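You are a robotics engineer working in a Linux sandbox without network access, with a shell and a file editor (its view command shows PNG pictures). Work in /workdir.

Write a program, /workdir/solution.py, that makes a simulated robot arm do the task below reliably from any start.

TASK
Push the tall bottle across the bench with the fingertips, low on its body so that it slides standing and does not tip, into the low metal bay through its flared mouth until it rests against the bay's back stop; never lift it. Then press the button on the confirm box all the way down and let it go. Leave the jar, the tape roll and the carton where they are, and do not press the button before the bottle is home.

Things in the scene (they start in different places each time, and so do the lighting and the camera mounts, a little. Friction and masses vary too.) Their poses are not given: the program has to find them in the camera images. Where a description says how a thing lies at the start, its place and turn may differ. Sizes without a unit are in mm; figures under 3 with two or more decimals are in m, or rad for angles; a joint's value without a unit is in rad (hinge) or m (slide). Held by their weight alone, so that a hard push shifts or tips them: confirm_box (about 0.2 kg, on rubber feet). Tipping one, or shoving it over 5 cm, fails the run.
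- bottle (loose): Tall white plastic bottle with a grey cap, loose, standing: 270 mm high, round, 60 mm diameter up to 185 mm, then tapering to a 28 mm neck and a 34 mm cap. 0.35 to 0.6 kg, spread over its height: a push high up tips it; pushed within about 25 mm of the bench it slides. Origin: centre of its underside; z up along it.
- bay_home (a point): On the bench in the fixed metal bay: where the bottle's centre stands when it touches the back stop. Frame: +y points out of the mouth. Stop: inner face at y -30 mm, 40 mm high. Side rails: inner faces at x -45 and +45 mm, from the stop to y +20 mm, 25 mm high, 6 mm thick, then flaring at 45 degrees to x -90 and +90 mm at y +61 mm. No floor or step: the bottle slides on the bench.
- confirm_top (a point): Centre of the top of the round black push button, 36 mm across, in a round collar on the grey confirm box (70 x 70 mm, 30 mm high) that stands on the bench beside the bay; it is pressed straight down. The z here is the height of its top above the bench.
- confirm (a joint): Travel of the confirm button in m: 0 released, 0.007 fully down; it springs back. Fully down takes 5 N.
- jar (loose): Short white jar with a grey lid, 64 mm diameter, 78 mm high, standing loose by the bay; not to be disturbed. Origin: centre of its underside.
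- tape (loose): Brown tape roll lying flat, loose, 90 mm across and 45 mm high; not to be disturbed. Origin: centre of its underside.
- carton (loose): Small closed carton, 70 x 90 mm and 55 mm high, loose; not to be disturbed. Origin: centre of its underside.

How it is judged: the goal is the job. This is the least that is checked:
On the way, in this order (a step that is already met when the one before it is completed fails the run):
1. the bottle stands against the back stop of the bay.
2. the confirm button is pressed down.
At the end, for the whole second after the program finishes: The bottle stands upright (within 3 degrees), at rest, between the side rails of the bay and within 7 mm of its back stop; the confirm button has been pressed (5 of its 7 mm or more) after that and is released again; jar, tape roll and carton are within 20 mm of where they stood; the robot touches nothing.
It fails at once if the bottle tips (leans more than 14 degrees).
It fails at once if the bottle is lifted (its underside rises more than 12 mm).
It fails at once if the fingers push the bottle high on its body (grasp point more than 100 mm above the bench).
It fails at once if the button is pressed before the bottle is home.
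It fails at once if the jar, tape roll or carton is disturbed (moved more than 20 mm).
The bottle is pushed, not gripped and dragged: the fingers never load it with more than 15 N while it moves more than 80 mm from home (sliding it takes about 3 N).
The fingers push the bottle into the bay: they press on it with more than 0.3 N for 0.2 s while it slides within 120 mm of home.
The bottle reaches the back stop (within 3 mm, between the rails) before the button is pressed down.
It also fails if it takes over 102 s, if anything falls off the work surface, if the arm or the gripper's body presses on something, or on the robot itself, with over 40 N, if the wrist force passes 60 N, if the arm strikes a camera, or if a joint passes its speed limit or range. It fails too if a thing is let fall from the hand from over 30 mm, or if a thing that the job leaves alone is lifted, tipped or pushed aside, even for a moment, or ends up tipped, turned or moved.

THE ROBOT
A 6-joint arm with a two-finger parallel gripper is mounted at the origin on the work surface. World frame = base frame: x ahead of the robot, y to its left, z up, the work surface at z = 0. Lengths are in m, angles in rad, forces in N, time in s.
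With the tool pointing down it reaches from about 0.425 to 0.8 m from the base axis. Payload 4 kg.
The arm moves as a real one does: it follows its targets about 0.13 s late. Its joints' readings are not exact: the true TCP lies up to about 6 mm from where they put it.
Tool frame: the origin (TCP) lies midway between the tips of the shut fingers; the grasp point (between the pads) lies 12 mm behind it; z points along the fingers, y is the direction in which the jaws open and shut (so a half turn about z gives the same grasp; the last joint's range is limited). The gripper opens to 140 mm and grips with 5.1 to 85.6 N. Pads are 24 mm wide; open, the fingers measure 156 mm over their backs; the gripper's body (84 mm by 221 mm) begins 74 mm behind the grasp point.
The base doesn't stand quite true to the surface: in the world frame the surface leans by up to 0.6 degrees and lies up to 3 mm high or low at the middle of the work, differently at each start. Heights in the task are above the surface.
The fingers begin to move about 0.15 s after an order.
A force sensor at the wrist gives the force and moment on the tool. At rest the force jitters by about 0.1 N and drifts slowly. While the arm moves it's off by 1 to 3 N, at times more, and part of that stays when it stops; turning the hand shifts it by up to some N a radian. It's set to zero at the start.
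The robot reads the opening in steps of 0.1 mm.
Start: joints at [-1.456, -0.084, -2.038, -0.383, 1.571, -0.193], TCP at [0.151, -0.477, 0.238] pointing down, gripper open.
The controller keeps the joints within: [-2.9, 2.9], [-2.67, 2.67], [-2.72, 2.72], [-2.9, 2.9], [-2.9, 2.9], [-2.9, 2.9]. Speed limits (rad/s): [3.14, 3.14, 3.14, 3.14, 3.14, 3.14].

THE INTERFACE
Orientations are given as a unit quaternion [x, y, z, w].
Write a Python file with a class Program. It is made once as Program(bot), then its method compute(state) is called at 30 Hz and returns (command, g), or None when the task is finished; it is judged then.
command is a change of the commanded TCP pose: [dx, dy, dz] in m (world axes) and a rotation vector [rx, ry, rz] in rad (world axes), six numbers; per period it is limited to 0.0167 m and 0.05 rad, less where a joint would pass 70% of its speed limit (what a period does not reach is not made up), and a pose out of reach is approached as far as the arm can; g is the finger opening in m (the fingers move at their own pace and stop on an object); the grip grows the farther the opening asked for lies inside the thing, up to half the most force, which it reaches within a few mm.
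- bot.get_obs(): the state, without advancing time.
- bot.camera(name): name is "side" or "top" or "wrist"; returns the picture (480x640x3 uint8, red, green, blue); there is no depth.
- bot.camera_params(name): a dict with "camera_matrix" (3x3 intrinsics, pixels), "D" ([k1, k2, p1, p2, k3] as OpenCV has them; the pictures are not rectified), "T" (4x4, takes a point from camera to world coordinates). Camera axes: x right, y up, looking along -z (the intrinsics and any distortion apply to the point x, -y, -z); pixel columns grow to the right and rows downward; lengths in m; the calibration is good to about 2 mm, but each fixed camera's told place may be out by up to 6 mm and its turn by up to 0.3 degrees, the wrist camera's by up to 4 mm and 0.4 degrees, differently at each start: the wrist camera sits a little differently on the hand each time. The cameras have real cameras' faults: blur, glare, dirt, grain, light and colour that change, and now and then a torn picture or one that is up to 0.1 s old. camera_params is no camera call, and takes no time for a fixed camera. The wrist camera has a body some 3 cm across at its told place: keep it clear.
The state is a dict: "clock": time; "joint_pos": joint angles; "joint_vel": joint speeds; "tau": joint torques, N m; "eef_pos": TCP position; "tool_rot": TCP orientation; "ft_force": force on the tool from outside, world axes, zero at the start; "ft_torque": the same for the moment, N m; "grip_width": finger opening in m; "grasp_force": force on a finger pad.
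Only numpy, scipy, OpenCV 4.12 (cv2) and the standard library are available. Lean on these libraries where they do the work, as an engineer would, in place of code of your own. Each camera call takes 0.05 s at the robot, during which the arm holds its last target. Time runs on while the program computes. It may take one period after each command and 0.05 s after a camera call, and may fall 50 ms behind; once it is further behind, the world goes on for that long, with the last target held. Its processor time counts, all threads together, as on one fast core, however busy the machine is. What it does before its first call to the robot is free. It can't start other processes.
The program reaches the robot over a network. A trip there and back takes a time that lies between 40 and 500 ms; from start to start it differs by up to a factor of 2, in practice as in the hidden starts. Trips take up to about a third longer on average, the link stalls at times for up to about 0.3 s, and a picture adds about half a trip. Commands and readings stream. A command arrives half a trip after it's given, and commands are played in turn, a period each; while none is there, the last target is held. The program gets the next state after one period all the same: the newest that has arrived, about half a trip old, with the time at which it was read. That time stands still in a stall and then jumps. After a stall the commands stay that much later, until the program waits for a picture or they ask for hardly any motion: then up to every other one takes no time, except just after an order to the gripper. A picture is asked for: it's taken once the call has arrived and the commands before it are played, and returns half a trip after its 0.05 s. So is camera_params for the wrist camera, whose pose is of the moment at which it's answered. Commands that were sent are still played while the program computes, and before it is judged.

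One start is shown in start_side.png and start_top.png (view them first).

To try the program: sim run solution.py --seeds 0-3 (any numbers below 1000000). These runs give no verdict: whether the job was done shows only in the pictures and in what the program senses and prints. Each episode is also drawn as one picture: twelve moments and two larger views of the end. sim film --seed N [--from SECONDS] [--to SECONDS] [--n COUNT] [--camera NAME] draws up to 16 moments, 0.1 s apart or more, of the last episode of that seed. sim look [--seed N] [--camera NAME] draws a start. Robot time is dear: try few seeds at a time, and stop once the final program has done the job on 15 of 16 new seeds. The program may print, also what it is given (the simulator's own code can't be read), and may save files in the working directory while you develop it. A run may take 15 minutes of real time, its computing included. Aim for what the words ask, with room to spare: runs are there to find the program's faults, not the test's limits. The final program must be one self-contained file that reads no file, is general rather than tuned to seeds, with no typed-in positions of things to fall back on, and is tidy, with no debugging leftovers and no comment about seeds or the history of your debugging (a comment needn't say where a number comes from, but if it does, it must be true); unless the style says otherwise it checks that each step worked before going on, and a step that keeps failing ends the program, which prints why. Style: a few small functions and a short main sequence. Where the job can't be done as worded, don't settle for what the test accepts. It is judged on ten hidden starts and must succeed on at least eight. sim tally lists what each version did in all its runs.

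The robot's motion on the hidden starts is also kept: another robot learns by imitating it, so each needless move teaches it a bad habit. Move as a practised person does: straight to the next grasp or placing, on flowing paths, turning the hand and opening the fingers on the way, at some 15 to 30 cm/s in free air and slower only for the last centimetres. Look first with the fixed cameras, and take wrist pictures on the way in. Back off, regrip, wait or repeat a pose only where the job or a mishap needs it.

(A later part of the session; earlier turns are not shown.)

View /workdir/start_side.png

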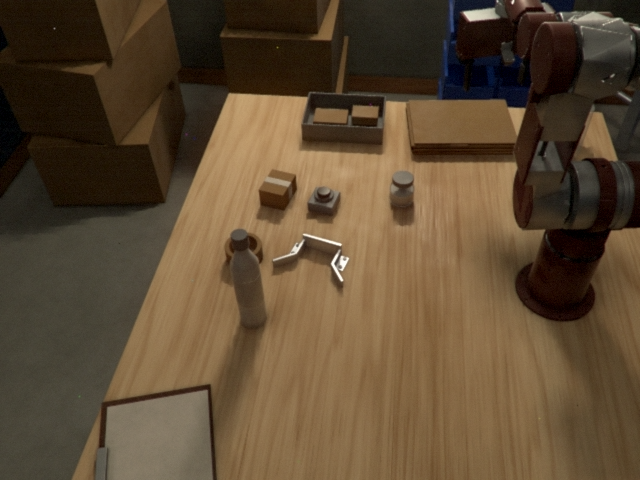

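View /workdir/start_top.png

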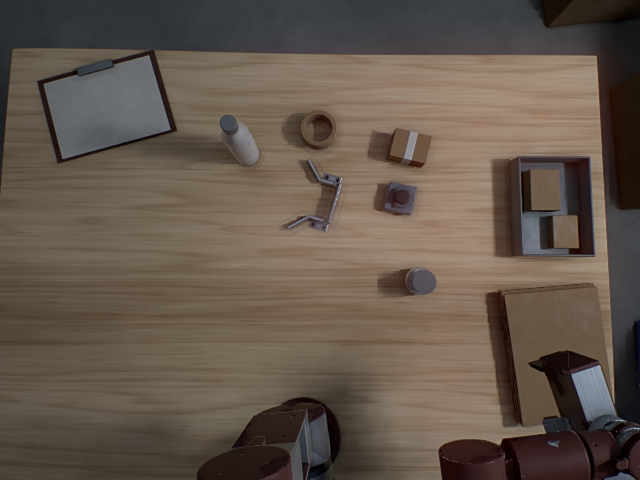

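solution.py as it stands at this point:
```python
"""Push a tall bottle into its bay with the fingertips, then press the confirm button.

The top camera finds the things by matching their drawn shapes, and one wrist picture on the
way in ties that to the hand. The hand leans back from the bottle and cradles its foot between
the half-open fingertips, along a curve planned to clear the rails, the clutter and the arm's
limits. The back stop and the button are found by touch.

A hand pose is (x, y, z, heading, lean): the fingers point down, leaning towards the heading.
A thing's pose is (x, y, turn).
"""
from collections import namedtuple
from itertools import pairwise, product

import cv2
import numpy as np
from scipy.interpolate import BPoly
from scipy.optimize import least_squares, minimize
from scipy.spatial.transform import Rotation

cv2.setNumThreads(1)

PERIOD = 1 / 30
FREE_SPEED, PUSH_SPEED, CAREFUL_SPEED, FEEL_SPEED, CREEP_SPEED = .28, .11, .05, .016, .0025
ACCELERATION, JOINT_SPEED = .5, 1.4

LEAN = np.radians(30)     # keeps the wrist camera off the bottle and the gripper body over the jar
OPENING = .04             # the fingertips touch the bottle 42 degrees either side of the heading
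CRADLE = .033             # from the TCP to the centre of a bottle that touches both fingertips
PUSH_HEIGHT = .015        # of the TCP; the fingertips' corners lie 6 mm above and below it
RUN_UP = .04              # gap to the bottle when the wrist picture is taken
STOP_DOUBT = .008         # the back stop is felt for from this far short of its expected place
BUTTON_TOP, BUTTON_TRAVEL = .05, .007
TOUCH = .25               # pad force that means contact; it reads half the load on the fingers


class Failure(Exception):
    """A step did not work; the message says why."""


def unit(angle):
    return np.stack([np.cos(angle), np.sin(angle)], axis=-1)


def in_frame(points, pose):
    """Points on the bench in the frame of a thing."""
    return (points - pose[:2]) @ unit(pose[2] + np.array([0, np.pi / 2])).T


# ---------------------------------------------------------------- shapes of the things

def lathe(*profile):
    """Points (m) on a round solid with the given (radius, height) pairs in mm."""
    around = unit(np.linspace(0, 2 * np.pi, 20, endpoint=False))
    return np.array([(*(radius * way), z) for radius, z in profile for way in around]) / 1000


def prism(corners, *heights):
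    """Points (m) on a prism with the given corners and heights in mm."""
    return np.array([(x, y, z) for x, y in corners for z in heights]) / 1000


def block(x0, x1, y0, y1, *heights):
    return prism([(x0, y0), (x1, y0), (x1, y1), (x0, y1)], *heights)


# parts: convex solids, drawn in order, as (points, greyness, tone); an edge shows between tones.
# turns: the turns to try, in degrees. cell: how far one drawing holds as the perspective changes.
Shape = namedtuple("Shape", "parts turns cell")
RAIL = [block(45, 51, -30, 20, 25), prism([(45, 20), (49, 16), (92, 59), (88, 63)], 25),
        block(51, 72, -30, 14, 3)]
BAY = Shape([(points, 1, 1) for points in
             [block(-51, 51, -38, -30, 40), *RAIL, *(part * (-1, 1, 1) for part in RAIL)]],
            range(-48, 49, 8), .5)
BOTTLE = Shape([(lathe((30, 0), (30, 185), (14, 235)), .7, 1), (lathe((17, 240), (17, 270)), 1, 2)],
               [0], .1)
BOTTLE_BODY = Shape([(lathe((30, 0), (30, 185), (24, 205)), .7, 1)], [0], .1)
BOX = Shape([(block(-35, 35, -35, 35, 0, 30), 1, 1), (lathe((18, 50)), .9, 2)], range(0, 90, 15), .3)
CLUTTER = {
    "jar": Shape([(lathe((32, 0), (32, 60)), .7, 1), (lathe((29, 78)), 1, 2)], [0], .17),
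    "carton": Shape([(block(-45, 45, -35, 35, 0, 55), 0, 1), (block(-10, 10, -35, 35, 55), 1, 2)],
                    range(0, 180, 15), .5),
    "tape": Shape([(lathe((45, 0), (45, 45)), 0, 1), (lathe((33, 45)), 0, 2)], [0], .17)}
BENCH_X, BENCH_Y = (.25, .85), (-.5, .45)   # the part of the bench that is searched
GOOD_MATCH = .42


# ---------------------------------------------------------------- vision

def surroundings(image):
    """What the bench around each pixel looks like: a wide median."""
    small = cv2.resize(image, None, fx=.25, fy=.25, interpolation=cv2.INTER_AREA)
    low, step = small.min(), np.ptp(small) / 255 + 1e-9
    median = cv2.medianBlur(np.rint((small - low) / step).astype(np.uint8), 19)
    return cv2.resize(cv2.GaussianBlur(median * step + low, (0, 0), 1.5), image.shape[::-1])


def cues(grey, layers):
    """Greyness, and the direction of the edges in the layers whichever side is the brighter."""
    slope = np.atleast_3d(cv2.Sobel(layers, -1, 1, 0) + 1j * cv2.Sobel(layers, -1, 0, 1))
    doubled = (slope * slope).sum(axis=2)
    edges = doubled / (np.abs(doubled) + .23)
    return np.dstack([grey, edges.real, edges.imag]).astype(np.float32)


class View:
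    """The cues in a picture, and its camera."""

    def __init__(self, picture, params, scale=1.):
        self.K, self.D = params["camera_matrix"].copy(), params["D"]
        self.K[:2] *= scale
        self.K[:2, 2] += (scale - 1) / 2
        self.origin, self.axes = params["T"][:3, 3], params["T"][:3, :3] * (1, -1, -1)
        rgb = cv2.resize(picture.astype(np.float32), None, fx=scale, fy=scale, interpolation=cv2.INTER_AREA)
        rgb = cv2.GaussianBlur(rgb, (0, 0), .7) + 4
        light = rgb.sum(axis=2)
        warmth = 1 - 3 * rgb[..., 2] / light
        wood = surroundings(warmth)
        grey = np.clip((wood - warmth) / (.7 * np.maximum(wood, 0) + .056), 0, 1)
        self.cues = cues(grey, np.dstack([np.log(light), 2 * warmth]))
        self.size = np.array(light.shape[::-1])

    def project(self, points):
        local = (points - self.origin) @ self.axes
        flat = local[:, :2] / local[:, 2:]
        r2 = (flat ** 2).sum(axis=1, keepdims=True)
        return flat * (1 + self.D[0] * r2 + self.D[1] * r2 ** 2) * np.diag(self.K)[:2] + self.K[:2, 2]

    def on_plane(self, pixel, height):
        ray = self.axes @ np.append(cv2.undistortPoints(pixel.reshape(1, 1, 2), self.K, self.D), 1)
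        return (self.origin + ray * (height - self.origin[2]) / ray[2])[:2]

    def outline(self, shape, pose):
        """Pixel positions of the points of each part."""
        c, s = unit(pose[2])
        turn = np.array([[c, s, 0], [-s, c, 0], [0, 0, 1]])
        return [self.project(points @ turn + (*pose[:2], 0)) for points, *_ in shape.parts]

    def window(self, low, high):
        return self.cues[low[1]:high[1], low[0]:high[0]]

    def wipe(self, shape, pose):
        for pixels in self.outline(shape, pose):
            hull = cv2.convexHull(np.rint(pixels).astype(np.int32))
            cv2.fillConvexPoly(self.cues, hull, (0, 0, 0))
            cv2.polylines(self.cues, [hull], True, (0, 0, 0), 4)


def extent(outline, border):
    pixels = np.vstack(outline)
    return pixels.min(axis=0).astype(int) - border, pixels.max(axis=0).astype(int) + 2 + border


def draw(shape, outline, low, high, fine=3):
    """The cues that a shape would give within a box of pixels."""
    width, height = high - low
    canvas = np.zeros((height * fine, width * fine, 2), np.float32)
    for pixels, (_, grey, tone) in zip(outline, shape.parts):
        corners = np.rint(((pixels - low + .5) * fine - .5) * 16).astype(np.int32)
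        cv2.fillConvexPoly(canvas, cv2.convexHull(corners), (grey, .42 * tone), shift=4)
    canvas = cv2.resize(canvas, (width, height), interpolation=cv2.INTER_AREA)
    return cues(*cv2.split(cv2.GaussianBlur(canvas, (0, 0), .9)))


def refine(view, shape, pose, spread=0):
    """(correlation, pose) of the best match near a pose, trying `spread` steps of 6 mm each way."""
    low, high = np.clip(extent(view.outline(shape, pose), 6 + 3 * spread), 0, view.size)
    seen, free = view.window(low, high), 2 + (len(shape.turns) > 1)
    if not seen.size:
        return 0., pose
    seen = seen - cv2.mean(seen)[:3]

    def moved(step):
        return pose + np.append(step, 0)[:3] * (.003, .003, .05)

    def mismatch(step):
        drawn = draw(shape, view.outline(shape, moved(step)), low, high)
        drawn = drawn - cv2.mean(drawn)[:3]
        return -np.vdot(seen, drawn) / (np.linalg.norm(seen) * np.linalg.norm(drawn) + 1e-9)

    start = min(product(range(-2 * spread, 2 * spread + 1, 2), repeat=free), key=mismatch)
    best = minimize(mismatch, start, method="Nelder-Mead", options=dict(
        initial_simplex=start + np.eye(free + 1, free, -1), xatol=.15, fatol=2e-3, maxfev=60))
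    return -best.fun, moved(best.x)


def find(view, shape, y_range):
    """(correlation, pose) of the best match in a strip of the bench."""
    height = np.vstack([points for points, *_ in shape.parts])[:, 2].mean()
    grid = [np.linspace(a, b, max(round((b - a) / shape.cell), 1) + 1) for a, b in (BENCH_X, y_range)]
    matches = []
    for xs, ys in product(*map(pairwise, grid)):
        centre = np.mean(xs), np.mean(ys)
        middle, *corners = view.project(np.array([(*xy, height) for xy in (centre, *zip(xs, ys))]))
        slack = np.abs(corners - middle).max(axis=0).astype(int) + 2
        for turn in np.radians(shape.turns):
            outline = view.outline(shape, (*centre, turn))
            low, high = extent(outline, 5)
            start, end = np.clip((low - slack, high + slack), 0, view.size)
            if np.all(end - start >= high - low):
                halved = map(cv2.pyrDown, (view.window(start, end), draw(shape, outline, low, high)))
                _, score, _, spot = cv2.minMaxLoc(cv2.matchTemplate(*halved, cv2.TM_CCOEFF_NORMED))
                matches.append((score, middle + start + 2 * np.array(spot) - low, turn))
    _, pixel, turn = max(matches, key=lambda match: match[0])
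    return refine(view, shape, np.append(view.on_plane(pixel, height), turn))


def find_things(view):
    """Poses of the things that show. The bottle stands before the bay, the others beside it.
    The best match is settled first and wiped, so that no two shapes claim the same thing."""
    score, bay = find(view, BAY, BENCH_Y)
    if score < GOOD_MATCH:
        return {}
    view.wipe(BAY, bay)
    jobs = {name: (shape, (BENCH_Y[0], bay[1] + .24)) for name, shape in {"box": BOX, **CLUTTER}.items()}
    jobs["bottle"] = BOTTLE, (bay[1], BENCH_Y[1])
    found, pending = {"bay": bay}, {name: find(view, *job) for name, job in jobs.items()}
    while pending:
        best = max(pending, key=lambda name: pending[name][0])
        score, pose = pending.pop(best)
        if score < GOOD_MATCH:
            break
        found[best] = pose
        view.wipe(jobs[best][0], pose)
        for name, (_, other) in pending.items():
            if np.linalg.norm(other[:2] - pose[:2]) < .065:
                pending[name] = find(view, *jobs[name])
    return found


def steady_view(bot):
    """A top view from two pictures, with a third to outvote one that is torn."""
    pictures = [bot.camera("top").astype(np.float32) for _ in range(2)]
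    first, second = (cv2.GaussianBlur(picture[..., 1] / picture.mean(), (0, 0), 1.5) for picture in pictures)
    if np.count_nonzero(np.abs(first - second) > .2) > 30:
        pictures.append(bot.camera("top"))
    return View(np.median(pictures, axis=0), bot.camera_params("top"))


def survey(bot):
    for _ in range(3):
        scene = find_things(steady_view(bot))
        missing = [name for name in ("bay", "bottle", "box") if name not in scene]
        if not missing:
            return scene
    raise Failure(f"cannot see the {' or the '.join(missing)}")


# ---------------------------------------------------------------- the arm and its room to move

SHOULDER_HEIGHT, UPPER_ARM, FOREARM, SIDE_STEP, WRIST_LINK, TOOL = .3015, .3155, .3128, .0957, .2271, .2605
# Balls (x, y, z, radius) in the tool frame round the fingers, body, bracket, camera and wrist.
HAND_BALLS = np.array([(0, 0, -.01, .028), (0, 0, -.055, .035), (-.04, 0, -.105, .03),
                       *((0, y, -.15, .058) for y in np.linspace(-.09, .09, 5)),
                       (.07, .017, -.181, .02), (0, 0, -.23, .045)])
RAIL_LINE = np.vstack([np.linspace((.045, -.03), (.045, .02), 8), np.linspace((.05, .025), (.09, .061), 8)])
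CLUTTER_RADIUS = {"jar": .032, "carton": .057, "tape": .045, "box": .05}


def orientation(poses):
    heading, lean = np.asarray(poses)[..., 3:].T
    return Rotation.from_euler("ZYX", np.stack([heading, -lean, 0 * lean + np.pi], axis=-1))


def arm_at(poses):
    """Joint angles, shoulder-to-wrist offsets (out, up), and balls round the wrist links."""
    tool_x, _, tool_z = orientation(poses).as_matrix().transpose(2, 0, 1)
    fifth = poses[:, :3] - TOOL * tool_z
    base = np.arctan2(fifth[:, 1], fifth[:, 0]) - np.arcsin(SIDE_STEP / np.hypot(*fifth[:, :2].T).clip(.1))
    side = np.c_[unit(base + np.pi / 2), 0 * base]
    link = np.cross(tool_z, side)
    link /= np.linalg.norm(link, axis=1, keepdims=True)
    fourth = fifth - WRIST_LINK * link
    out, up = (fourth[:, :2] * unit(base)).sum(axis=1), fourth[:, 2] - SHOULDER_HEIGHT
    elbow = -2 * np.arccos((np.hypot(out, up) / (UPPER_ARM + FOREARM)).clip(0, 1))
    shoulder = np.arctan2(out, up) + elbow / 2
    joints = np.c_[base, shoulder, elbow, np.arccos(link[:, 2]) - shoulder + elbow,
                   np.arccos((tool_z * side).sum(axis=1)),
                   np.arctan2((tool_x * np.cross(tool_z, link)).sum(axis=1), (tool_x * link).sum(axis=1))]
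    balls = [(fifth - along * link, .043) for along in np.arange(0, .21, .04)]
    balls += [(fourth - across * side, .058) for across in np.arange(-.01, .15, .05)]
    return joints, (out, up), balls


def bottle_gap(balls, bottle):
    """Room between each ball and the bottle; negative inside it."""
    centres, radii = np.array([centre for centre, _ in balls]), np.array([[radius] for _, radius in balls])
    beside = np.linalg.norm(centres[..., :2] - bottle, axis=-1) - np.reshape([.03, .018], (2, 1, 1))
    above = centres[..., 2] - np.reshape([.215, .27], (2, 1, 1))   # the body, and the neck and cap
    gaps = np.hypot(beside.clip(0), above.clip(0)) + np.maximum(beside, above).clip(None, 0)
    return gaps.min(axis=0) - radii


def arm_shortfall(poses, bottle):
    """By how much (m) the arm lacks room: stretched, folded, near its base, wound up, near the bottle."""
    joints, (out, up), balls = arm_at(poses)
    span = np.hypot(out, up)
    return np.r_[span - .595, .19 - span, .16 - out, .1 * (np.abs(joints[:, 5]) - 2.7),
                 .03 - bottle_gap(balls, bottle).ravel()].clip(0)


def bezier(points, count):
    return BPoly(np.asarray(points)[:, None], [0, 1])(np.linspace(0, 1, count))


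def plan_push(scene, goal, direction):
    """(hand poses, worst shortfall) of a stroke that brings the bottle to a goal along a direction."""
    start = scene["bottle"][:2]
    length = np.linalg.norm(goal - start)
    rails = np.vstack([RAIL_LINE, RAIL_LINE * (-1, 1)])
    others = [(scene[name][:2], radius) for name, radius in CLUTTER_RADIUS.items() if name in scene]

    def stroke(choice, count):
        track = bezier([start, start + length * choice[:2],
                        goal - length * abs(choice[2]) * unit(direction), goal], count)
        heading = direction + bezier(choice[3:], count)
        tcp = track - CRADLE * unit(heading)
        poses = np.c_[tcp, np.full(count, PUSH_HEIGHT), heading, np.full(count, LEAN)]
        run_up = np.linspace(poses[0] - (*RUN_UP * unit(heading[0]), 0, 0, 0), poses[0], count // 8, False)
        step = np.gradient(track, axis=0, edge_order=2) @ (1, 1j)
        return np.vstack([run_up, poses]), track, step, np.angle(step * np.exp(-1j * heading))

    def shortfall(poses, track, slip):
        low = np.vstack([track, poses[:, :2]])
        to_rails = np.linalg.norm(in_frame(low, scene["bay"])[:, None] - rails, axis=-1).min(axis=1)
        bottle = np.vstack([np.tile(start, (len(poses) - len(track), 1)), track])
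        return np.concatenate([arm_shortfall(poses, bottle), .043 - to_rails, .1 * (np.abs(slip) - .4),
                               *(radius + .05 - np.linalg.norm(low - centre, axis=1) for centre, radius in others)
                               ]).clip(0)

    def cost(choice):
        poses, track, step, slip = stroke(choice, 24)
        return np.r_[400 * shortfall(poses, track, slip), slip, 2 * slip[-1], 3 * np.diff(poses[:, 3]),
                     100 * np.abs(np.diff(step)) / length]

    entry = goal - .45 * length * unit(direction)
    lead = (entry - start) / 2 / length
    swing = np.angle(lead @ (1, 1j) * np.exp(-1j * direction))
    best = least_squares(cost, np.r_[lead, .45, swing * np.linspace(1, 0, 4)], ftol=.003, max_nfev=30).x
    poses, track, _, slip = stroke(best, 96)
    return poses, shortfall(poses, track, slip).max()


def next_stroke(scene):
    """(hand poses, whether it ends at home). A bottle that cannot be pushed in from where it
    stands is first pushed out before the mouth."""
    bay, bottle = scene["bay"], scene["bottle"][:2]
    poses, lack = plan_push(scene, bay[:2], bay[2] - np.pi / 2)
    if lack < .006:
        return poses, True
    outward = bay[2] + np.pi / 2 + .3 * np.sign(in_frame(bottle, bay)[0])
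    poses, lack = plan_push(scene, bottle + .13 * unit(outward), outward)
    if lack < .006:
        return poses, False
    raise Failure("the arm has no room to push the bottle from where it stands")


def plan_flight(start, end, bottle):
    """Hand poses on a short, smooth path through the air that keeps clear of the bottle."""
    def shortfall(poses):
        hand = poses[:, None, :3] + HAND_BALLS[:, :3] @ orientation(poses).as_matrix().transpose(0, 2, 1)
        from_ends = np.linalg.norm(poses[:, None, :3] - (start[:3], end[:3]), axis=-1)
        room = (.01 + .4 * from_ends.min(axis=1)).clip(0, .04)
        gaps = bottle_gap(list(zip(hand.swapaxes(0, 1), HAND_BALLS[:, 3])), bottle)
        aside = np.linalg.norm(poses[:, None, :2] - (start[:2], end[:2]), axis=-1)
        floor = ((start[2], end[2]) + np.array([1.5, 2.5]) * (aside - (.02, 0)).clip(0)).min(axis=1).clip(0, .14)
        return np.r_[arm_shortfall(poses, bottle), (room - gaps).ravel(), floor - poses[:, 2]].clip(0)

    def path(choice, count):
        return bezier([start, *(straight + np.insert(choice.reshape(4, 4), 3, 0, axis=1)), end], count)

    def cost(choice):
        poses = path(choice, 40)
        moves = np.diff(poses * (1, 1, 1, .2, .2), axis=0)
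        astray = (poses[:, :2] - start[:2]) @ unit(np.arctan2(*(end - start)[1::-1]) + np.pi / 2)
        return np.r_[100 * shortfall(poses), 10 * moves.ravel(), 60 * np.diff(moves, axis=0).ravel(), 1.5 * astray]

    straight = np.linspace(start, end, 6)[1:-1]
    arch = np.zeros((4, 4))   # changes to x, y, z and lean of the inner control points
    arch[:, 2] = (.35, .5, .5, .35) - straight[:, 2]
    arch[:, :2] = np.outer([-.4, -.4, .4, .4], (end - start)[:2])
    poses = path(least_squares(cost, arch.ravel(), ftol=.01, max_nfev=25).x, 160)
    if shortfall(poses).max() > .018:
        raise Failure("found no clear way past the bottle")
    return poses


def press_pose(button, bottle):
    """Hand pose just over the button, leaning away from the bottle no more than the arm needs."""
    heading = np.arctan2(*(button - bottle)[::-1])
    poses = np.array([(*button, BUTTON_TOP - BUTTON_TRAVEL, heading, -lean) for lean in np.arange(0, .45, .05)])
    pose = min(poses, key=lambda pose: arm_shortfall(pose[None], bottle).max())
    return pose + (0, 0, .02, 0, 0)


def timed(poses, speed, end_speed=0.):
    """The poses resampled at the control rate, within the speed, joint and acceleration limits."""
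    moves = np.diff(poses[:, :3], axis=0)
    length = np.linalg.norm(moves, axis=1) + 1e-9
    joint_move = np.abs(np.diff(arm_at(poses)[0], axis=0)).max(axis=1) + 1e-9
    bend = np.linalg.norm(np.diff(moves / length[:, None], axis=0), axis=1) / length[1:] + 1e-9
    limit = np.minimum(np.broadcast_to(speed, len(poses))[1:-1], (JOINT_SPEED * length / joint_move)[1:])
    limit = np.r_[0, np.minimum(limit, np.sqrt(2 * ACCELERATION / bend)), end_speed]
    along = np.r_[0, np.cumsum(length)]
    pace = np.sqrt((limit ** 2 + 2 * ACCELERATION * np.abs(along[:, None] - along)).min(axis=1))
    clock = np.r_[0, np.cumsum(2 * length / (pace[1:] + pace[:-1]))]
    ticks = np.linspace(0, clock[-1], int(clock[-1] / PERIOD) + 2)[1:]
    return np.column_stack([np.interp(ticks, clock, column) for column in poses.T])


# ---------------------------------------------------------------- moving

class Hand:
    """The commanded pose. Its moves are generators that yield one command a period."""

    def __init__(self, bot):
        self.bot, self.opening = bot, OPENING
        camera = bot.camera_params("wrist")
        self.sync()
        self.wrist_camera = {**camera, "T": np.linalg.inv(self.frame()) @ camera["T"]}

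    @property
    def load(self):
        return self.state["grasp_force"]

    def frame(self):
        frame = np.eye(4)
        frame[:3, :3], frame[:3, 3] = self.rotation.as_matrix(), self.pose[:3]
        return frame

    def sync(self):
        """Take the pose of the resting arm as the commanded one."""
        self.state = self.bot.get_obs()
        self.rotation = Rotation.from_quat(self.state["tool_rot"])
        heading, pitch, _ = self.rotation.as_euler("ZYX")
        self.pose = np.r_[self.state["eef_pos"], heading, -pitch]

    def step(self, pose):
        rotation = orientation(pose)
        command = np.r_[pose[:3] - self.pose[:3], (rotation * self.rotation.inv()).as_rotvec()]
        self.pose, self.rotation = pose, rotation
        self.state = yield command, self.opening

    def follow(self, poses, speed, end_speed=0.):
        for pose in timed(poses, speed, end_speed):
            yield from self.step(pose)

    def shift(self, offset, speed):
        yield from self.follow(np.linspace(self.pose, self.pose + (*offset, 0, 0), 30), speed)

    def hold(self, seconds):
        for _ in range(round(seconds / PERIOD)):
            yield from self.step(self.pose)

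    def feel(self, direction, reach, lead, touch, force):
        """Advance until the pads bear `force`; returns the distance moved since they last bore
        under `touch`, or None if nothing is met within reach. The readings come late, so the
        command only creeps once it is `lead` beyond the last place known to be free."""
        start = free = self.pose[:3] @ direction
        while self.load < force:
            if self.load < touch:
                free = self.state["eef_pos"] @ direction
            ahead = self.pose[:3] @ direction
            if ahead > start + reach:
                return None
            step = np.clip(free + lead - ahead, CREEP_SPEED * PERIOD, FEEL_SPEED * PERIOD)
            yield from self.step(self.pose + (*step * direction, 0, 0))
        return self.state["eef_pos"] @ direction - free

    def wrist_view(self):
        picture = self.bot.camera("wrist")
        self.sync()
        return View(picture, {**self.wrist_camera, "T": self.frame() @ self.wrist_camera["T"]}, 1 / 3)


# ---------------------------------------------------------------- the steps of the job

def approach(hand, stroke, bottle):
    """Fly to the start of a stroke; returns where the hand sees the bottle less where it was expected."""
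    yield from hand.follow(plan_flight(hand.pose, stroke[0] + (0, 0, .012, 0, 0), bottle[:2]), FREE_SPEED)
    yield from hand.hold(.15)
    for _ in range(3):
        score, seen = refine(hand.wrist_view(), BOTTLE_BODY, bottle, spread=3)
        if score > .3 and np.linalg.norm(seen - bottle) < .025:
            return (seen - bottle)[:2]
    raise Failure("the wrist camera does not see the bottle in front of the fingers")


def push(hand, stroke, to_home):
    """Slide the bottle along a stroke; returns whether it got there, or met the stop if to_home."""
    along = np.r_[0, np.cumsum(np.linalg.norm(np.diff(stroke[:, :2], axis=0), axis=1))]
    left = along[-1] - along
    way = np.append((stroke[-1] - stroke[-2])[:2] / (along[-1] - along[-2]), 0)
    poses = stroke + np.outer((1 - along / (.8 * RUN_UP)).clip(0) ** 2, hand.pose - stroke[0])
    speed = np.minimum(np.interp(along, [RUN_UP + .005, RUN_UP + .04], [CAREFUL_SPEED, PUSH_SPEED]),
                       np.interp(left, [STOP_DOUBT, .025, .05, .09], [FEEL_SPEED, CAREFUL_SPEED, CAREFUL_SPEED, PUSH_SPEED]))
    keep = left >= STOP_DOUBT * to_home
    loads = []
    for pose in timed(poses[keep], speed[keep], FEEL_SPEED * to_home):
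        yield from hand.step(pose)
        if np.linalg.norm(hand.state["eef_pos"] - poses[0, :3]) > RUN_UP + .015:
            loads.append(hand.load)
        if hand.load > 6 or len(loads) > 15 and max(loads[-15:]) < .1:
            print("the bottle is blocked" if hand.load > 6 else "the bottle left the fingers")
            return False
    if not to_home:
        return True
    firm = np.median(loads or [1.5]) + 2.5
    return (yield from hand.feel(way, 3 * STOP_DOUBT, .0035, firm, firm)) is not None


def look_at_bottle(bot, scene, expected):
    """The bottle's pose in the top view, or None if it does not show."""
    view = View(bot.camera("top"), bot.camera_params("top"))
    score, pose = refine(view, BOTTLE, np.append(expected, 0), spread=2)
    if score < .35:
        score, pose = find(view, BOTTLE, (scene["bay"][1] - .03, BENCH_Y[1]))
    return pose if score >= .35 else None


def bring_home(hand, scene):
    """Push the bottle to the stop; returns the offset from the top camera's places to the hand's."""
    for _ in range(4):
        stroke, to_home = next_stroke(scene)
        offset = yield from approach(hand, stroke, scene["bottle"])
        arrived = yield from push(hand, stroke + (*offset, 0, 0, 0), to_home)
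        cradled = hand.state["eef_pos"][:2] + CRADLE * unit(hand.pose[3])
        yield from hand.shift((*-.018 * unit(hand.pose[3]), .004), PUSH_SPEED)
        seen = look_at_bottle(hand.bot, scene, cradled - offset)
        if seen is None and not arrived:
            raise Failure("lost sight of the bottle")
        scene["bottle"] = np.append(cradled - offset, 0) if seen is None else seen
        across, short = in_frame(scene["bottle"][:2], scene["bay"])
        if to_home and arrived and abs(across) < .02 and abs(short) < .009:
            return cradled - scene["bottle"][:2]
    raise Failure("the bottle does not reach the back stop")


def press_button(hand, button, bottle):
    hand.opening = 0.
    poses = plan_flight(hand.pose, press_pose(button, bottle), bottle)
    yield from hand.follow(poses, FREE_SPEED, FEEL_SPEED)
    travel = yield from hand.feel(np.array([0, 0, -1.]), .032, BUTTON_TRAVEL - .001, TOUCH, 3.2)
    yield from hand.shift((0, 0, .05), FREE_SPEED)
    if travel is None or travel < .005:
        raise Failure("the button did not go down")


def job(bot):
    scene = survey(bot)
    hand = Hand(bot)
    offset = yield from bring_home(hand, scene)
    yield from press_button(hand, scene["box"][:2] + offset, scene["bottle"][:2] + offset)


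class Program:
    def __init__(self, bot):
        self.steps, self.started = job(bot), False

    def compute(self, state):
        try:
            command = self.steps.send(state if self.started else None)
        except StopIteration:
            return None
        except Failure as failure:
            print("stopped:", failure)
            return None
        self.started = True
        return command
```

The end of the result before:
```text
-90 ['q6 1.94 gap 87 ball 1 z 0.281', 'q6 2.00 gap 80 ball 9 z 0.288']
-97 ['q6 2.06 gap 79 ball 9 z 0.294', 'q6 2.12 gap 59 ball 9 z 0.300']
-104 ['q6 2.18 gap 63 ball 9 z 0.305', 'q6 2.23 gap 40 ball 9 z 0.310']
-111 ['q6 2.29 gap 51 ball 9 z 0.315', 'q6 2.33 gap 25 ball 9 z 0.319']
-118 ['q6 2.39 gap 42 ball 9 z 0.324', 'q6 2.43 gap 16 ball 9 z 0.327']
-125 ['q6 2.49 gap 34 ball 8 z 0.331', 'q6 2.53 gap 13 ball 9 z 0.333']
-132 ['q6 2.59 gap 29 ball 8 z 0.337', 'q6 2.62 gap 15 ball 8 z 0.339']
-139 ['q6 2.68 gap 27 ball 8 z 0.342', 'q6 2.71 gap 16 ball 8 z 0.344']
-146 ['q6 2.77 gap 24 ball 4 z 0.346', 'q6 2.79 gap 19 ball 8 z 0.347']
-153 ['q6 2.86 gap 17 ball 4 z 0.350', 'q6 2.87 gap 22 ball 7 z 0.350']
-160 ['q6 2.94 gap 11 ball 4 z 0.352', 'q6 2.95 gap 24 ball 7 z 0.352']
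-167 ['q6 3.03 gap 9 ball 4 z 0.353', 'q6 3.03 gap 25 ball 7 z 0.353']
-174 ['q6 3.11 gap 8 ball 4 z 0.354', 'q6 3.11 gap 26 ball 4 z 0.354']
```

```bash
cd /workdir; python3 - <<'E'
s=open('solution.py').read()
s=s.replace("(fourth - across * side, .058) for across in np.arange(-.01, .15, .05)","(fourth - across * side, .052) for across in np.linspace(0, .11, 4)")
s=s.replace("np.abs(joints[:, 5]) - 2.7)","np.abs(joints[:, 5]) - 2.5)").replace(".03 - bottle_gap(balls",".025 - bottle_gap(balls").replace("np.abs(slip) - .4)","np.abs(slip) - .43)")
open('solution.py','w').write(s)
E
export OPENBLAS_NUM_THREADS=1; (python3 tp.py > o1 & python3 tp.py 1 > o2 & python3 tp.py 2 > o3& python3 tp.py 3 > o4; wait); grep -E "FAIL|home0" o1; echo; grep -E "^(3|7|20|22|54) " o1; echo; cat o2 o3 o4
cat > dbg.py <<'E'
s=open('solution.py').read()
s+='''
import pickle, time as _t, os
np.set_printoptions(precision=1,suppress=True)
LOG=[]; PICS=[]; NAME=f'data/run_{int(_t.time()*1000)}_{os.getpid()}.pkl'; NOW=[0]
def _save(): pickle.dump((LOG,PICS),open(NAME,'wb'))
class Bot:
    def __init__(s,b): s.b=b; s.get_obs=b.get_obs; s.camera_params=b.camera_params
    def camera(s,n):
        im=s.b.camera(n); PICS.append((n,im,s.b.camera_params(n) if n!='wrist' else None,s.b.get_obs())); return im
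def wrapgen(f,name):
    def g(*a,**k):
        t=NOW[0]; r=yield from f(*a,**k)
        print(f'{name} {t:.1f}-{NOW[0]:.1f}', r if r is None or isinstance(r,bool) else np.array(r)*1000); return r
    return g
for n in ('approach','push','bring_home','press_button'): globals()[n]=wrapgen(globals()[n],n)
_feel=Hand.feel
def feel(s,d,*a):
    p=s.pose[:3].copy(); t=NOW[0]; r=yield from _feel(s,d,*a)
    print(f"  feel {t:.1f}-{NOW[0]:.1f} went {(s.state['eef_pos']-p)@d*1000:.1f} cmd {(s.pose[:3]-p)@d*1000:.1f} z {s.state['eef_pos'][2]*1000:.1f} thr {a[-1]:.1f} ret {r if r is None else round(r*1000,1)}"); return r
Hand.feel=feel
_refine=refine
def refine(v,sh,p,spread=0):
    r=_refine(v,sh,p,spread)
    if spread: print(f'  refine {r[0]:.2f}',(r[1]-p)[:2]*1000); PICS.append(('fit',v.outline(sh,r[1]),None,None))
    return r
_ns=next_stroke
def next_stroke(sc):
    global SC; SC=sc
    r=_ns(sc); print('bottle',sc['bottle'][:2]*1000,'in bay',in_frame(sc['bottle'][:2],sc['bay'])*1000,'bay',sc['bay']*1000,'home',r[1],sorted(sc)); return r
_pb=press_button
def press_button(h,*a):
    print('  final in bay',in_frame(SC['bottle'][:2],SC['bay'])*1000); yield from _pb(h,*a)
_P=Program
class Program(_P):
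    def __init__(s,b): super().__init__(Bot(b))
    def compute(s,st):
        NOW[0]=st['clock']; c=super().compute(st); LOG.append((st,c))
        if c is None: _save(); print(NAME)
        return c
'''
open('dbg_run.py','w').write(s)
E
python3 dbg.py; sim run dbg_run.py --seeds 0-1
```

```text
14 home0 slip -8 9 0 len 1.00 fly 3.1s z0.24 q3 2.06-2.53 q6 -0.19 cpu 0.51 0.59 | home1 slip 2 4 -4 len 1.03 fly 3.2s z0.31 q3 1.82-2.53 q6 1.67 cpu 0.17 0.49 | lean 0 fly 3.4s z0.34 cpu 0.29
69 home0 slip -3 3 -0 len 1.00 fly 3.0s z0.23 q3 2.06-2.53 q6 -0.19 cpu 0.37 0.43 | home1 slip 1 4 -4 len 1.03 fly 3.6s z0.38 q3 1.80-2.53 q6 1.62 cpu 0.13 0.20 | lean 0 fly 3.4s z0.34 cpu 0.24

3 home1 slip -13 13 5 len 1.04 fly 4.7s z0.34 q3 0.65-2.28 q6 2.43 cpu 0.35 0.45 | lean 0 fly 3.5s z0.35 cpu 0.23
7 home1 slip -23 23 3 len 1.03 fly 4.7s z0.40 q3 0.90-2.20 q6 2.50 cpu 0.14 0.21 | lean 0 fly 3.5s z0.37 cpu 0.25
20 home1 slip -25 25 5 len 1.09 fly 4.8s z0.41 q3 0.84-2.42 q6 2.50 cpu 0.22 0.33 | lean 0 fly 3.3s z0.33 cpu 0.18
22 home1 slip -18 18 3 len 1.02 fly 4.4s z0.35 q3 0.99-2.19 q6 2.50 cpu 0.23 0.39 | lean 0 fly 3.4s z0.36 cpu 0.26
54 home1 slip -17 17 5 len 1.07 fly 4.7s z0.41 q3 0.87-2.24 q6 2.50 cpu 0.21 0.31 | lean 0 fly 3.4s z0.34 cpu 0.25

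21 home0 slip 0 0 0 len 1.00 fly 3.7s z0.23 q3 1.29-2.17 q6 -0.19 cpu 0.15 0.50 | home1 slip -20 20 4 len 1.03 fly 4.0s z0.32 q3 0.73-2.31 q6 2.50 cpu 0.17 0.39 | lean 0 fly 3.0s z0.27 cpu 0.26
19 home0 slip -0 0 -0 len 1.00 fly 3.6s z0.24 q3 1.36-2.12 q6 -0.19 cpu 0.24 0.30 | home1 slip -25 25 6 len 1.02 fly 3.9s z0.35 q3 0.65-2.10 q6 2.50 cpu 0.18 0.28 | lean 0 fly 3.4s z0.33 cpu 0.19
49 home0 slip 0 0 0 len 1.00 fly 3.9s z0.25 q3 1.20-2.16 q6 -0.19 cpu 0.20 0.38 | home1 slip -25 25 6 len 1.02 fly 3.8s z0.35 q3 0.65-2.30 q6 2.50 cpu 0.30 0.27 | lean 0 fly 3.5s z0.36 cpu 0.18
80 home0 slip -25 27 4 len 1.02 fly 3.1s z0.24 q3 2.06-2.54 q6 -0.19 cpu 0.41 0.34 | home1 slip 0 4 -4 len 1.02 fly 3.6s z0.34 q3 1.96-2.55 q6 1.94 cpu 0.17 0.27 | lean 0 fly 3.4s z0.36 cpu 0.22
seed 0: ran (23.18 s, 0.52 s of it while the program computed)
  peaks (forces smoothed over 0.04 s; joint_speed as a share of its limit): {'wrist_N': 18.45, 'joint_speed': 0.27}
  printed:
    bottle [512.2 165.6] in bay [-120.8  299.1] bay [ 533.8 -156.3 -317.2] home True ['bay', 'bottle', 'box', 'carton', 'jar', 'tape']
      refine 0.37 [-4.5 -2.3]
    approach 0.0-6.4 [-4.5 -2.3]
      feel 11.9-13.8 went 8.5 cmd 12.8 z 14.5 thr 3.2 ret 0.0
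    push 6.4-13.8 True
      refine 0.42 [-0.5 -1.9]
    bring_home 0.0-14.2 [-4.  -0.3]
      final in bay [ 1.3 -1. ]
      feel 18.2-20.8 went 19.5 cmd 20.4 z 43.5 thr 3.2 ret 7.2
    press_button 14.2-21.4 None
    data/run_1799217326834_11978.pkl
seed 1: ran (22.03 s, 0.59 s of it while the program computed)
  peaks (forces smoothed over 0.04 s; joint_speed as a share of its limit): {'wrist_N': 23.46, 'joint_speed': 0.44}
  printed:
    bottle [646.8 161.9] in bay [221.7 242.3] bay [ 502.7 -133.3  287. ] home True ['bay', 'bottle', 'box', 'carton', 'jar', 'tape']
      refine 0.43 [  5.4 -10.8]
    approach 0.0-6.3 [  5.4 -10.8]
      feel 11.8-13.0 went 7.2 cmd 10.6 z 14.3 thr 3.3 ret 0.0
    push 6.3-13.0 True
      refine 0.43 [ 4.1 -2. ]
    bring_home 0.0-13.4 [ 1.3 -8.7]
      final in bay [ 2.1 -1.2]
      feel 17.3-19.8 went 20.5 cmd 21.5 z 42.5 thr 3.2 ret 7.2
    press_button 13.4-20.5 None
    data/run_1799217327001_11977.pkl
seed 0 drawn, picture: /workdir/pics/film_27_0.png
seed 1 drawn, picture: /workdir/pics/film_27_1.png
2 run
```

View /workdir/pics/film_27_1.png

```bash
cd /workdir; cat > sh.py <<'E'
import pickle,glob,sys,cv2,numpy as np
n=int(sys.argv[1]); W=[];T=[]
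for f in sorted(glob.glob('data/run_*'))[-n:]:
    log,pics=pickle.load(open(f,'rb'))
    for a,b in zip(pics,pics[1:]):
        if b[0]!='fit' or a[0]=='fit': continue
        im=a[1][...,::-1].copy()
        if a[0]=='wrist':
            for o in b[1]: cv2.polylines(im,[cv2.convexHull(np.int32(((o+.5)*3-.5)*16))],True,(0,0,255),1,cv2.LINE_AA,4)
            W.append(im[:320,160:480])
        else:
            im=cv2.resize(im,None,fx=4,fy=4,interpolation=cv2.INTER_CUBIC)
            for o in b[1]: cv2.polylines(im,[cv2.convexHull(np.int32(((o+.5)*4-.5)*16))],True,(0,0,255),1,cv2.LINE_AA,4)
            x,y=np.int32(b[1][0].mean(0)*4); T.append(im[y-160:y+160,x-160:x+160])
A=[x for p in zip(W,T) for x in p]; A+=[A[0]*0]*(-len(A)%6)
cv2.imwrite('m.png',np.vstack([np.hstack(A[k:k+6]) for k in range(0,len(A),6)]))
E
python3 sh.py 2; cat > lg.py <<'E'
import pickle,glob,sys,numpy as np
log,_=pickle.load(open(sorted(glob.glob('data/run_*'))[int(sys.argv[1])],'rb'))
np.set_printoptions(precision=1,suppress=True)
for st,c in log[:-1:int(sys.argv[2])]: print(f"{st['clock']:.2f}",st['eef_pos']*1000,f"vcmd {np.linalg.norm(c[0][:3])*30000:.0f} pad {st['grasp_force']:.2f}",st['ft_force'],f"{st['grip_width']*1000:.1f}")
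E
python3 lg.py -1 5
```

View /workdir/m.png

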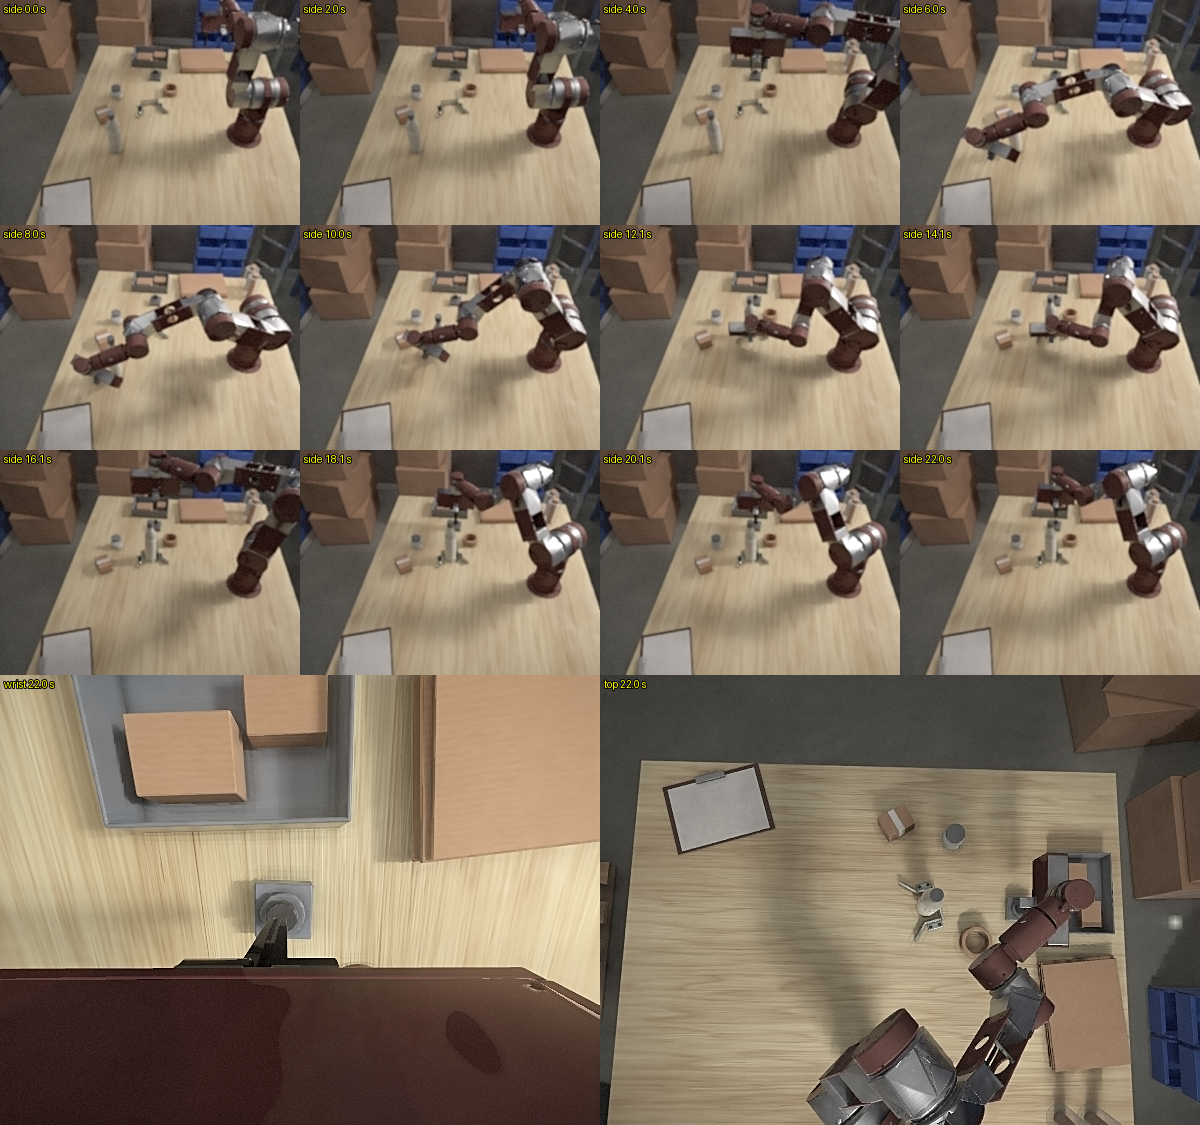

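```text
0.00 [ 150.9 -471.8  232.6] vcmd 47 pad 0.00 [0. 0. 0.] 140.5
1.51 [ 150.9 -471.8  232.7] vcmd 65 pad 0.00 [-0.1  0.1  0.1] 140.5
1.69 [ 151.1 -471.5  233.2] vcmd 175 pad 0.00 [-0.8 -0.3 -0.8] 140.5
1.82 [ 153.9 -470.2  237.1] vcmd 256 pad 0.00 [0.  0.5 0.3] 126.7
2.02 [ 165.5 -455.6  243.9] vcmd 279 pad 0.00 [-1.1 -0.7 -0.7] 81.4
2.18 [ 183.4 -431.5  251.5] vcmd 279 pad 0.00 [ 0.7  0.7 -0.7] 46.9
2.35 [ 209.3 -397.4  261.6] vcmd 279 pad 0.00 [-0.4  0.5  1.1] 40.2
2.52 [ 236.8 -361.3  271.7] vcmd 279 pad 0.00 [-0.8  0.5  2.1] 40.1
2.69 [ 263.  -326.6  281.3] vcmd 279 pad 0.00 [-1.4 -1.9  0.9] 40.1
2.84 [ 287.1 -294.1  289.2] vcmd 279 pad 0.00 [ 0.2 -0.6 -0.1] 40.1
3.02 [ 315.5 -256.3  300.4] vcmd 279 pad 0.00 [-0.7 -0.6 -0.8] 40.1
3.18 [ 342.  -220.   311.4] vcmd 279 pad 0.00 [-1.  -0.6 -0.5] 40.1
3.34 [ 367.1 -185.4  322.4] vcmd 279 pad 0.00 [-2.1 -0.6 -0.9] 40.1
3.52 [ 394.3 -146.8  333.8] vcmd 279 pad 0.00 [-4.1 -0.8  0.6] 40.1
3.68 [ 419.9 -109.8  344.5] vcmd 279 pad 0.00 [-1.9 -0.5 -1.5] 40.1
3.83 [442.7 -76.2 353.6] vcmd 279 pad 0.00 [-1.3  0.  -0.2] 40.1
4.01 [469.2 -36.6 363.1] vcmd 279 pad 0.00 [-2.2  0.9 -1.1] 40.1
4.17 [494.3   1.6 370.5] vcmd 279 pad 0.00 [-1.1 -0.3  1. ] 40.1
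4.35 [520.6  42.1 375.7] vcmd 278 pad 0.00 [-0.1 -0.7  2.4] 40.1
4.51 [544.4  79.2 377.2] vcmd 278 pad 0.00 [-1.5  1.2  2.1] 40.1
4.68 [570.6 120.2 373.6] vcmd 278 pad 0.00 [-0.4 -1.2  0.7] 40.1
4.84 [593.8 156.5 363.6] vcmd 278 pad 0.00 [-1.   1.3  1.5] 40.1
5.01 [616.7 191.9 343.4] vcmd 278 pad 0.00 [-2.6  0.5  2.8] 40.1
5.17 [635.5 219.7 314.1] vcmd 278 pad 0.00 [-2.   0.2  2.3] 40.1
5.35 [651.4 241.5 270.1] vcmd 279 pad 0.00 [-2.5 -0.7  1.8] 40.1
5.52 [661.6 251.8 225.6] vcmd 279 pad 0.00 [-2.2  1.3  3. ] 40.1
5.69 [669.  254.8 178.4] vcmd 222 pad 0.00 [-2.3  0.5  0.5] 40.1
5.86 [672.5 252.4 132.1] vcmd 141 pad 0.00 [-1.7  1.   1.9] 40.1
6.03 [674.2 243.8  87.5] vcmd 37 pad 0.00 [-1.7  1.   1.3] 40.1
6.17 [673.7 234.8  55.5] vcmd 0 pad 0.00 [-2.5  1.   0.9] 40.1
6.73 [678.7 223.6  33.3] vcmd 25 pad 0.00 [-2.3  1.2  1.9] 40.1
6.89 [678.7 223.3  33.2] vcmd 50 pad 0.00 [-2.2  1.1  1.6] 40.1
7.06 [678.6 222.7  32.3] vcmd 50 pad 0.00 [-1.9  1.5  1.7] 40.1
7.23 [677.8 219.   28.8] vcmd 50 pad 0.00 [-2.1  0.9  1.1] 40.1
7.40 [677.3 213.1  25. ] vcmd 50 pad 0.00 [-2.2  0.7  1.7] 40.1
7.57 [675.9 206.   20.6] vcmd 50 pad 0.00 [-2.7  0.9  1.3] 40.1
7.74 [673.9 198.6  17.1] vcmd 50 pad 0.00 [-2.3  0.7  2.8] 40.1
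7.88 [671.7 192.3  15.3] vcmd 53 pad 0.00 [-2.1  1.5  1.3] 40.1
8.07 [668.1 184.6  15. ] vcmd 70 pad 0.78 [-2.4  4.1  1.1] 40.1
8.23 [663.9 177.5  15. ] vcmd 94 pad 0.73 [-2.4  3.4  0.9] 40.1
8.38 [659.6 169.8  15. ] vcmd 109 pad 0.73 [-2.1  2.7  2.8] 40.1
8.53 [653.8 160.5  15.1] vcmd 109 pad 0.84 [-1.6  3.   1.7] 40.1
8.73 [643.2 144.8  15.3] vcmd 109 pad 0.82 [-0.6  2.3  1. ] 40.1
8.90 [632.8 129.7  15.5] vcmd 109 pad 0.78 [-2.   1.9  0.2] 40.1
9.04 [623.7 117.4  15.6] vcmd 109 pad 0.78 [-1.  2.  1.] 40.1
9.21 [612.8 103.   15.8] vcmd 109 pad 0.78 [-1.2  2.6  2.5] 40.1
9.40 [600.3  86.3  16. ] vcmd 109 pad 0.76 [-1.9  2.9  0.6] 40.1
9.57 [589.5  72.2  16.1] vcmd 109 pad 0.78 [-1.2  3.2  2.1] 40.1
9.72 [580.   59.7  16.3] vcmd 109 pad 0.74 [-1.2  2.2  1.6] 40.1
9.91 [567.5  43.   16.5] vcmd 109 pad 0.72 [-1.5  2.5  0.9] 40.1
10.07 [556.9  28.4  16.7] vcmd 109 pad 0.71 [-0.5  2.6  1.2] 40.1
10.22 [547.7  15.   16.8] vcmd 109 pad 0.69 [-0.8  2.4  2. ] 40.1
10.40 [537.4  -1.   17. ] vcmd 89 pad 0.68 [-0.9  2.7  0.5] 40.1
10.57 [528.4 -16.6  17.2] vcmd 70 pad 0.68 [-1.3  2.9 -0.3] 40.1
10.74 [520.3 -33.1  17.7] vcmd 54 pad 0.70 [-1.7  2.8 -0. ] 40.1
10.90 [515.  -45.6  17.8] vcmd 50 pad 0.74 [-1.6  3.1  1.2] 40.1
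11.05 [511.6 -55.3  17.9] vcmd 50 pad 0.74 [-2.5  2.6  1.2] 40.1
11.23 [509.  -64.9  18. ] vcmd 50 pad 0.76 [-1.5  3.4  0.6] 40.1
11.40 [507.3 -73.1  18.2] vcmd 39 pad 0.79 [-0.8  2.7 -1. ] 40.1
11.57 [506.  -81.5  18.3] vcmd 28 pad 0.79 [-1.8  2.6 -0.3] 40.1
11.72 [505.1 -89.2  18.2] vcmd 20 pad 0.79 [-1.8  2.   0.5] 40.1
11.90 [504.7 -96.2  18.2] vcmd 2 pad 0.79 [-1.6  3.5  1.2] 40.1
12.07 [ 504.2 -100.8   17.8] vcmd 16 pad 1.17 [-0.7  4.1  2.7] 40.1
12.24 [ 503.2 -103.4   16.6] vcmd 16 pad 1.62 [0.2 4.2 5.2] 40.1
12.38 [ 502.6 -103.8   15.8] vcmd 2 pad 1.45 [0.7 4.1 4.3] 40.1
12.57 [ 501.8 -106.1   14.9] vcmd 16 pad 1.61 [0.2 4.6 5.2] 40.1
12.74 [ 501.5 -107.7   14.5] vcmd 4 pad 1.71 [-0.9  4.6  5.4] 40.1
12.91 [ 501.7 -109.2   14.4] vcmd 16 pad 1.67 [-0.8  4.8  4.8] 40.1
13.04 [ 501.9 -109.9   14.3] vcmd 38 pad 4.33 [-5.1 10.4  9.4] 40.1
13.22 [ 502.2 -110.1   14.2] vcmd 69 pad 7.35 [-8.9 15.8 13.8] 40.1
13.39 [ 502.2 -110.1   14.2] vcmd 43 pad 6.46 [-7.7 14.  11.7] 40.1
14.11 [499.9 -96.1  18.5] vcmd 88 pad 0.00 [-0.9  1.7  1.7] 40.1
14.28 [499.6 -95.8  18.7] vcmd 173 pad 0.00 [-1.   1.2  1.5] 40.1
14.42 [499.4 -91.8  21.5] vcmd 254 pad 0.00 [-1.2  1.5  1.2] 26.3
14.58 [496.8 -80.3  28.9] vcmd 274 pad 0.00 [-1.6  2.4  0.3] 1.6
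14.78 [492.9 -57.3  54.3] vcmd 278 pad 0.00 [ 0.7  1.5 -0.3] 0.5
14.93 [490.  -39.5  91.1] vcmd 278 pad 0.00 [-0.7  1.1  0.9] 0.5
15.08 [486.9 -30.1 130.8] vcmd 278 pad 0.00 [-0.4  0.9  2. ] 0.5
15.28 [484.9 -30.5 183.7] vcmd 278 pad 0.00 [-1.4  2.5  0.4] 0.5
15.44 [484.1 -39.3 227.1] vcmd 278 pad 0.00 [-1.3  0.2  1.8] 0.5
15.62 [484.  -57.4 271.2] vcmd 274 pad 0.00 [-1.6  0.7  1. ] 0.5
15.77 [485.  -81.4 305.2] vcmd 278 pad 0.00 [-0.6  1.1 -0.9] 0.5
15.93 [ 486.3 -115.   329.8] vcmd 278 pad 0.00 [-0.6  0.8  2.6] 0.5
16.10 [ 488.3 -159.2  334.2] vcmd 278 pad 0.00 [-2.9 -1.3  0.5] 0.5
16.27 [ 490.1 -201.6  316.8] vcmd 278 pad 0.00 [-0.3  1.6  0.6] 0.5
16.43 [ 491.7 -237.4  291.4] vcmd 278 pad 0.00 [-0.7 -0.4  0.8] 0.5
16.61 [ 493.4 -275.4  257.4] vcmd 278 pad 0.00 [-0.3 -1.2 -0.1] 0.5
16.77 [ 494.4 -307.6  223.5] vcmd 278 pad 0.00 [-0.9 -0.3  0.3] 0.5
16.94 [ 495.9 -339.   189.6] vcmd 205 pad 0.00 [-0.2 -0.6  2.6] 0.5
17.09 [ 497.1 -365.5  157.4] vcmd 121 pad 0.00 [-1.2 -0.3 -0. ] 0.5
17.27 [ 497.5 -392.8  115.8] vcmd 46 pad 0.00 [-1.5 -2.2 -1.2] 0.5
17.44 [ 497.5 -406.8   84.7] vcmd 3 pad 0.00 [-1.5 -1.3 -0.1] 0.5
17.61 [ 497.8 -412.7   66. ] vcmd 16 pad 0.00 [-2.4 -0.5 -1. ] 0.5
17.77 [ 499.7 -416.2   62.3] vcmd 16 pad 0.00 [-1.6 -0.8 -0.2] 0.5
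17.93 [ 500.6 -417.1   62.8] vcmd 5 pad 0.00 [-1.2 -0.1  0.1] 0.5
18.11 [ 500.6 -417.3   60.7] vcmd 16 pad 0.00 [-0.8 -0.3  0. ] 0.5
18.27 [ 500.6 -417.5   57.8] vcmd 16 pad 0.00 [-0.8 -0.6  0.2] 0.5
18.43 [ 500.6 -417.6   56.4] vcmd 2 pad 0.00 [-1.4 -0.5  0.4] 0.5
18.61 [ 500.6 -417.6   53.9] vcmd 16 pad 0.00 [-1.2 -0.3  0.1] 0.5
18.78 [ 500.4 -417.4   50.8] vcmd 16 pad 0.00 [-1.8 -0.3  0.3] 0.5
18.94 [ 500.5 -417.5   49.5] vcmd 2 pad 0.70 [-2.2  0.2  1.7] 0.5
19.11 [ 500.6 -417.6   47. ] vcmd 2 pad 1.32 [-2.9  0.5  2.5] 0.5
19.27 [ 500.5 -417.6   44.5] vcmd 2 pad 1.94 [-2.8  0.7  3.7] 0.5
19.44 [ 500.5 -417.6   43.4] vcmd 2 pad 2.19 [-3.1  1.4  4.3] 0.5
19.60 [ 500.5 -417.6   43. ] vcmd 2 pad 2.30 [-3.3  1.2  4.9] 0.5
19.77 [ 500.5 -417.6   42.5] vcmd 2 pad 3.03 [-3.5  1.4  5.8] 0.5
19.93 [ 500.6 -417.7   42.4] vcmd 57 pad 4.82 [-6.4  4.1  9.9] 0.5
20.09 [ 500.8 -417.8   42.4] vcmd 141 pad 5.50 [-6.6  4.8 11. ] 0.5
20.27 [ 500.6 -417.7   42.6] vcmd 92 pad 2.38 [-1.8  0.6  4.3] 0.5
20.44 [ 499.3 -416.2   51.9] vcmd 21 pad 0.00 [-0.4  0.5 -1.9] 0.5
```

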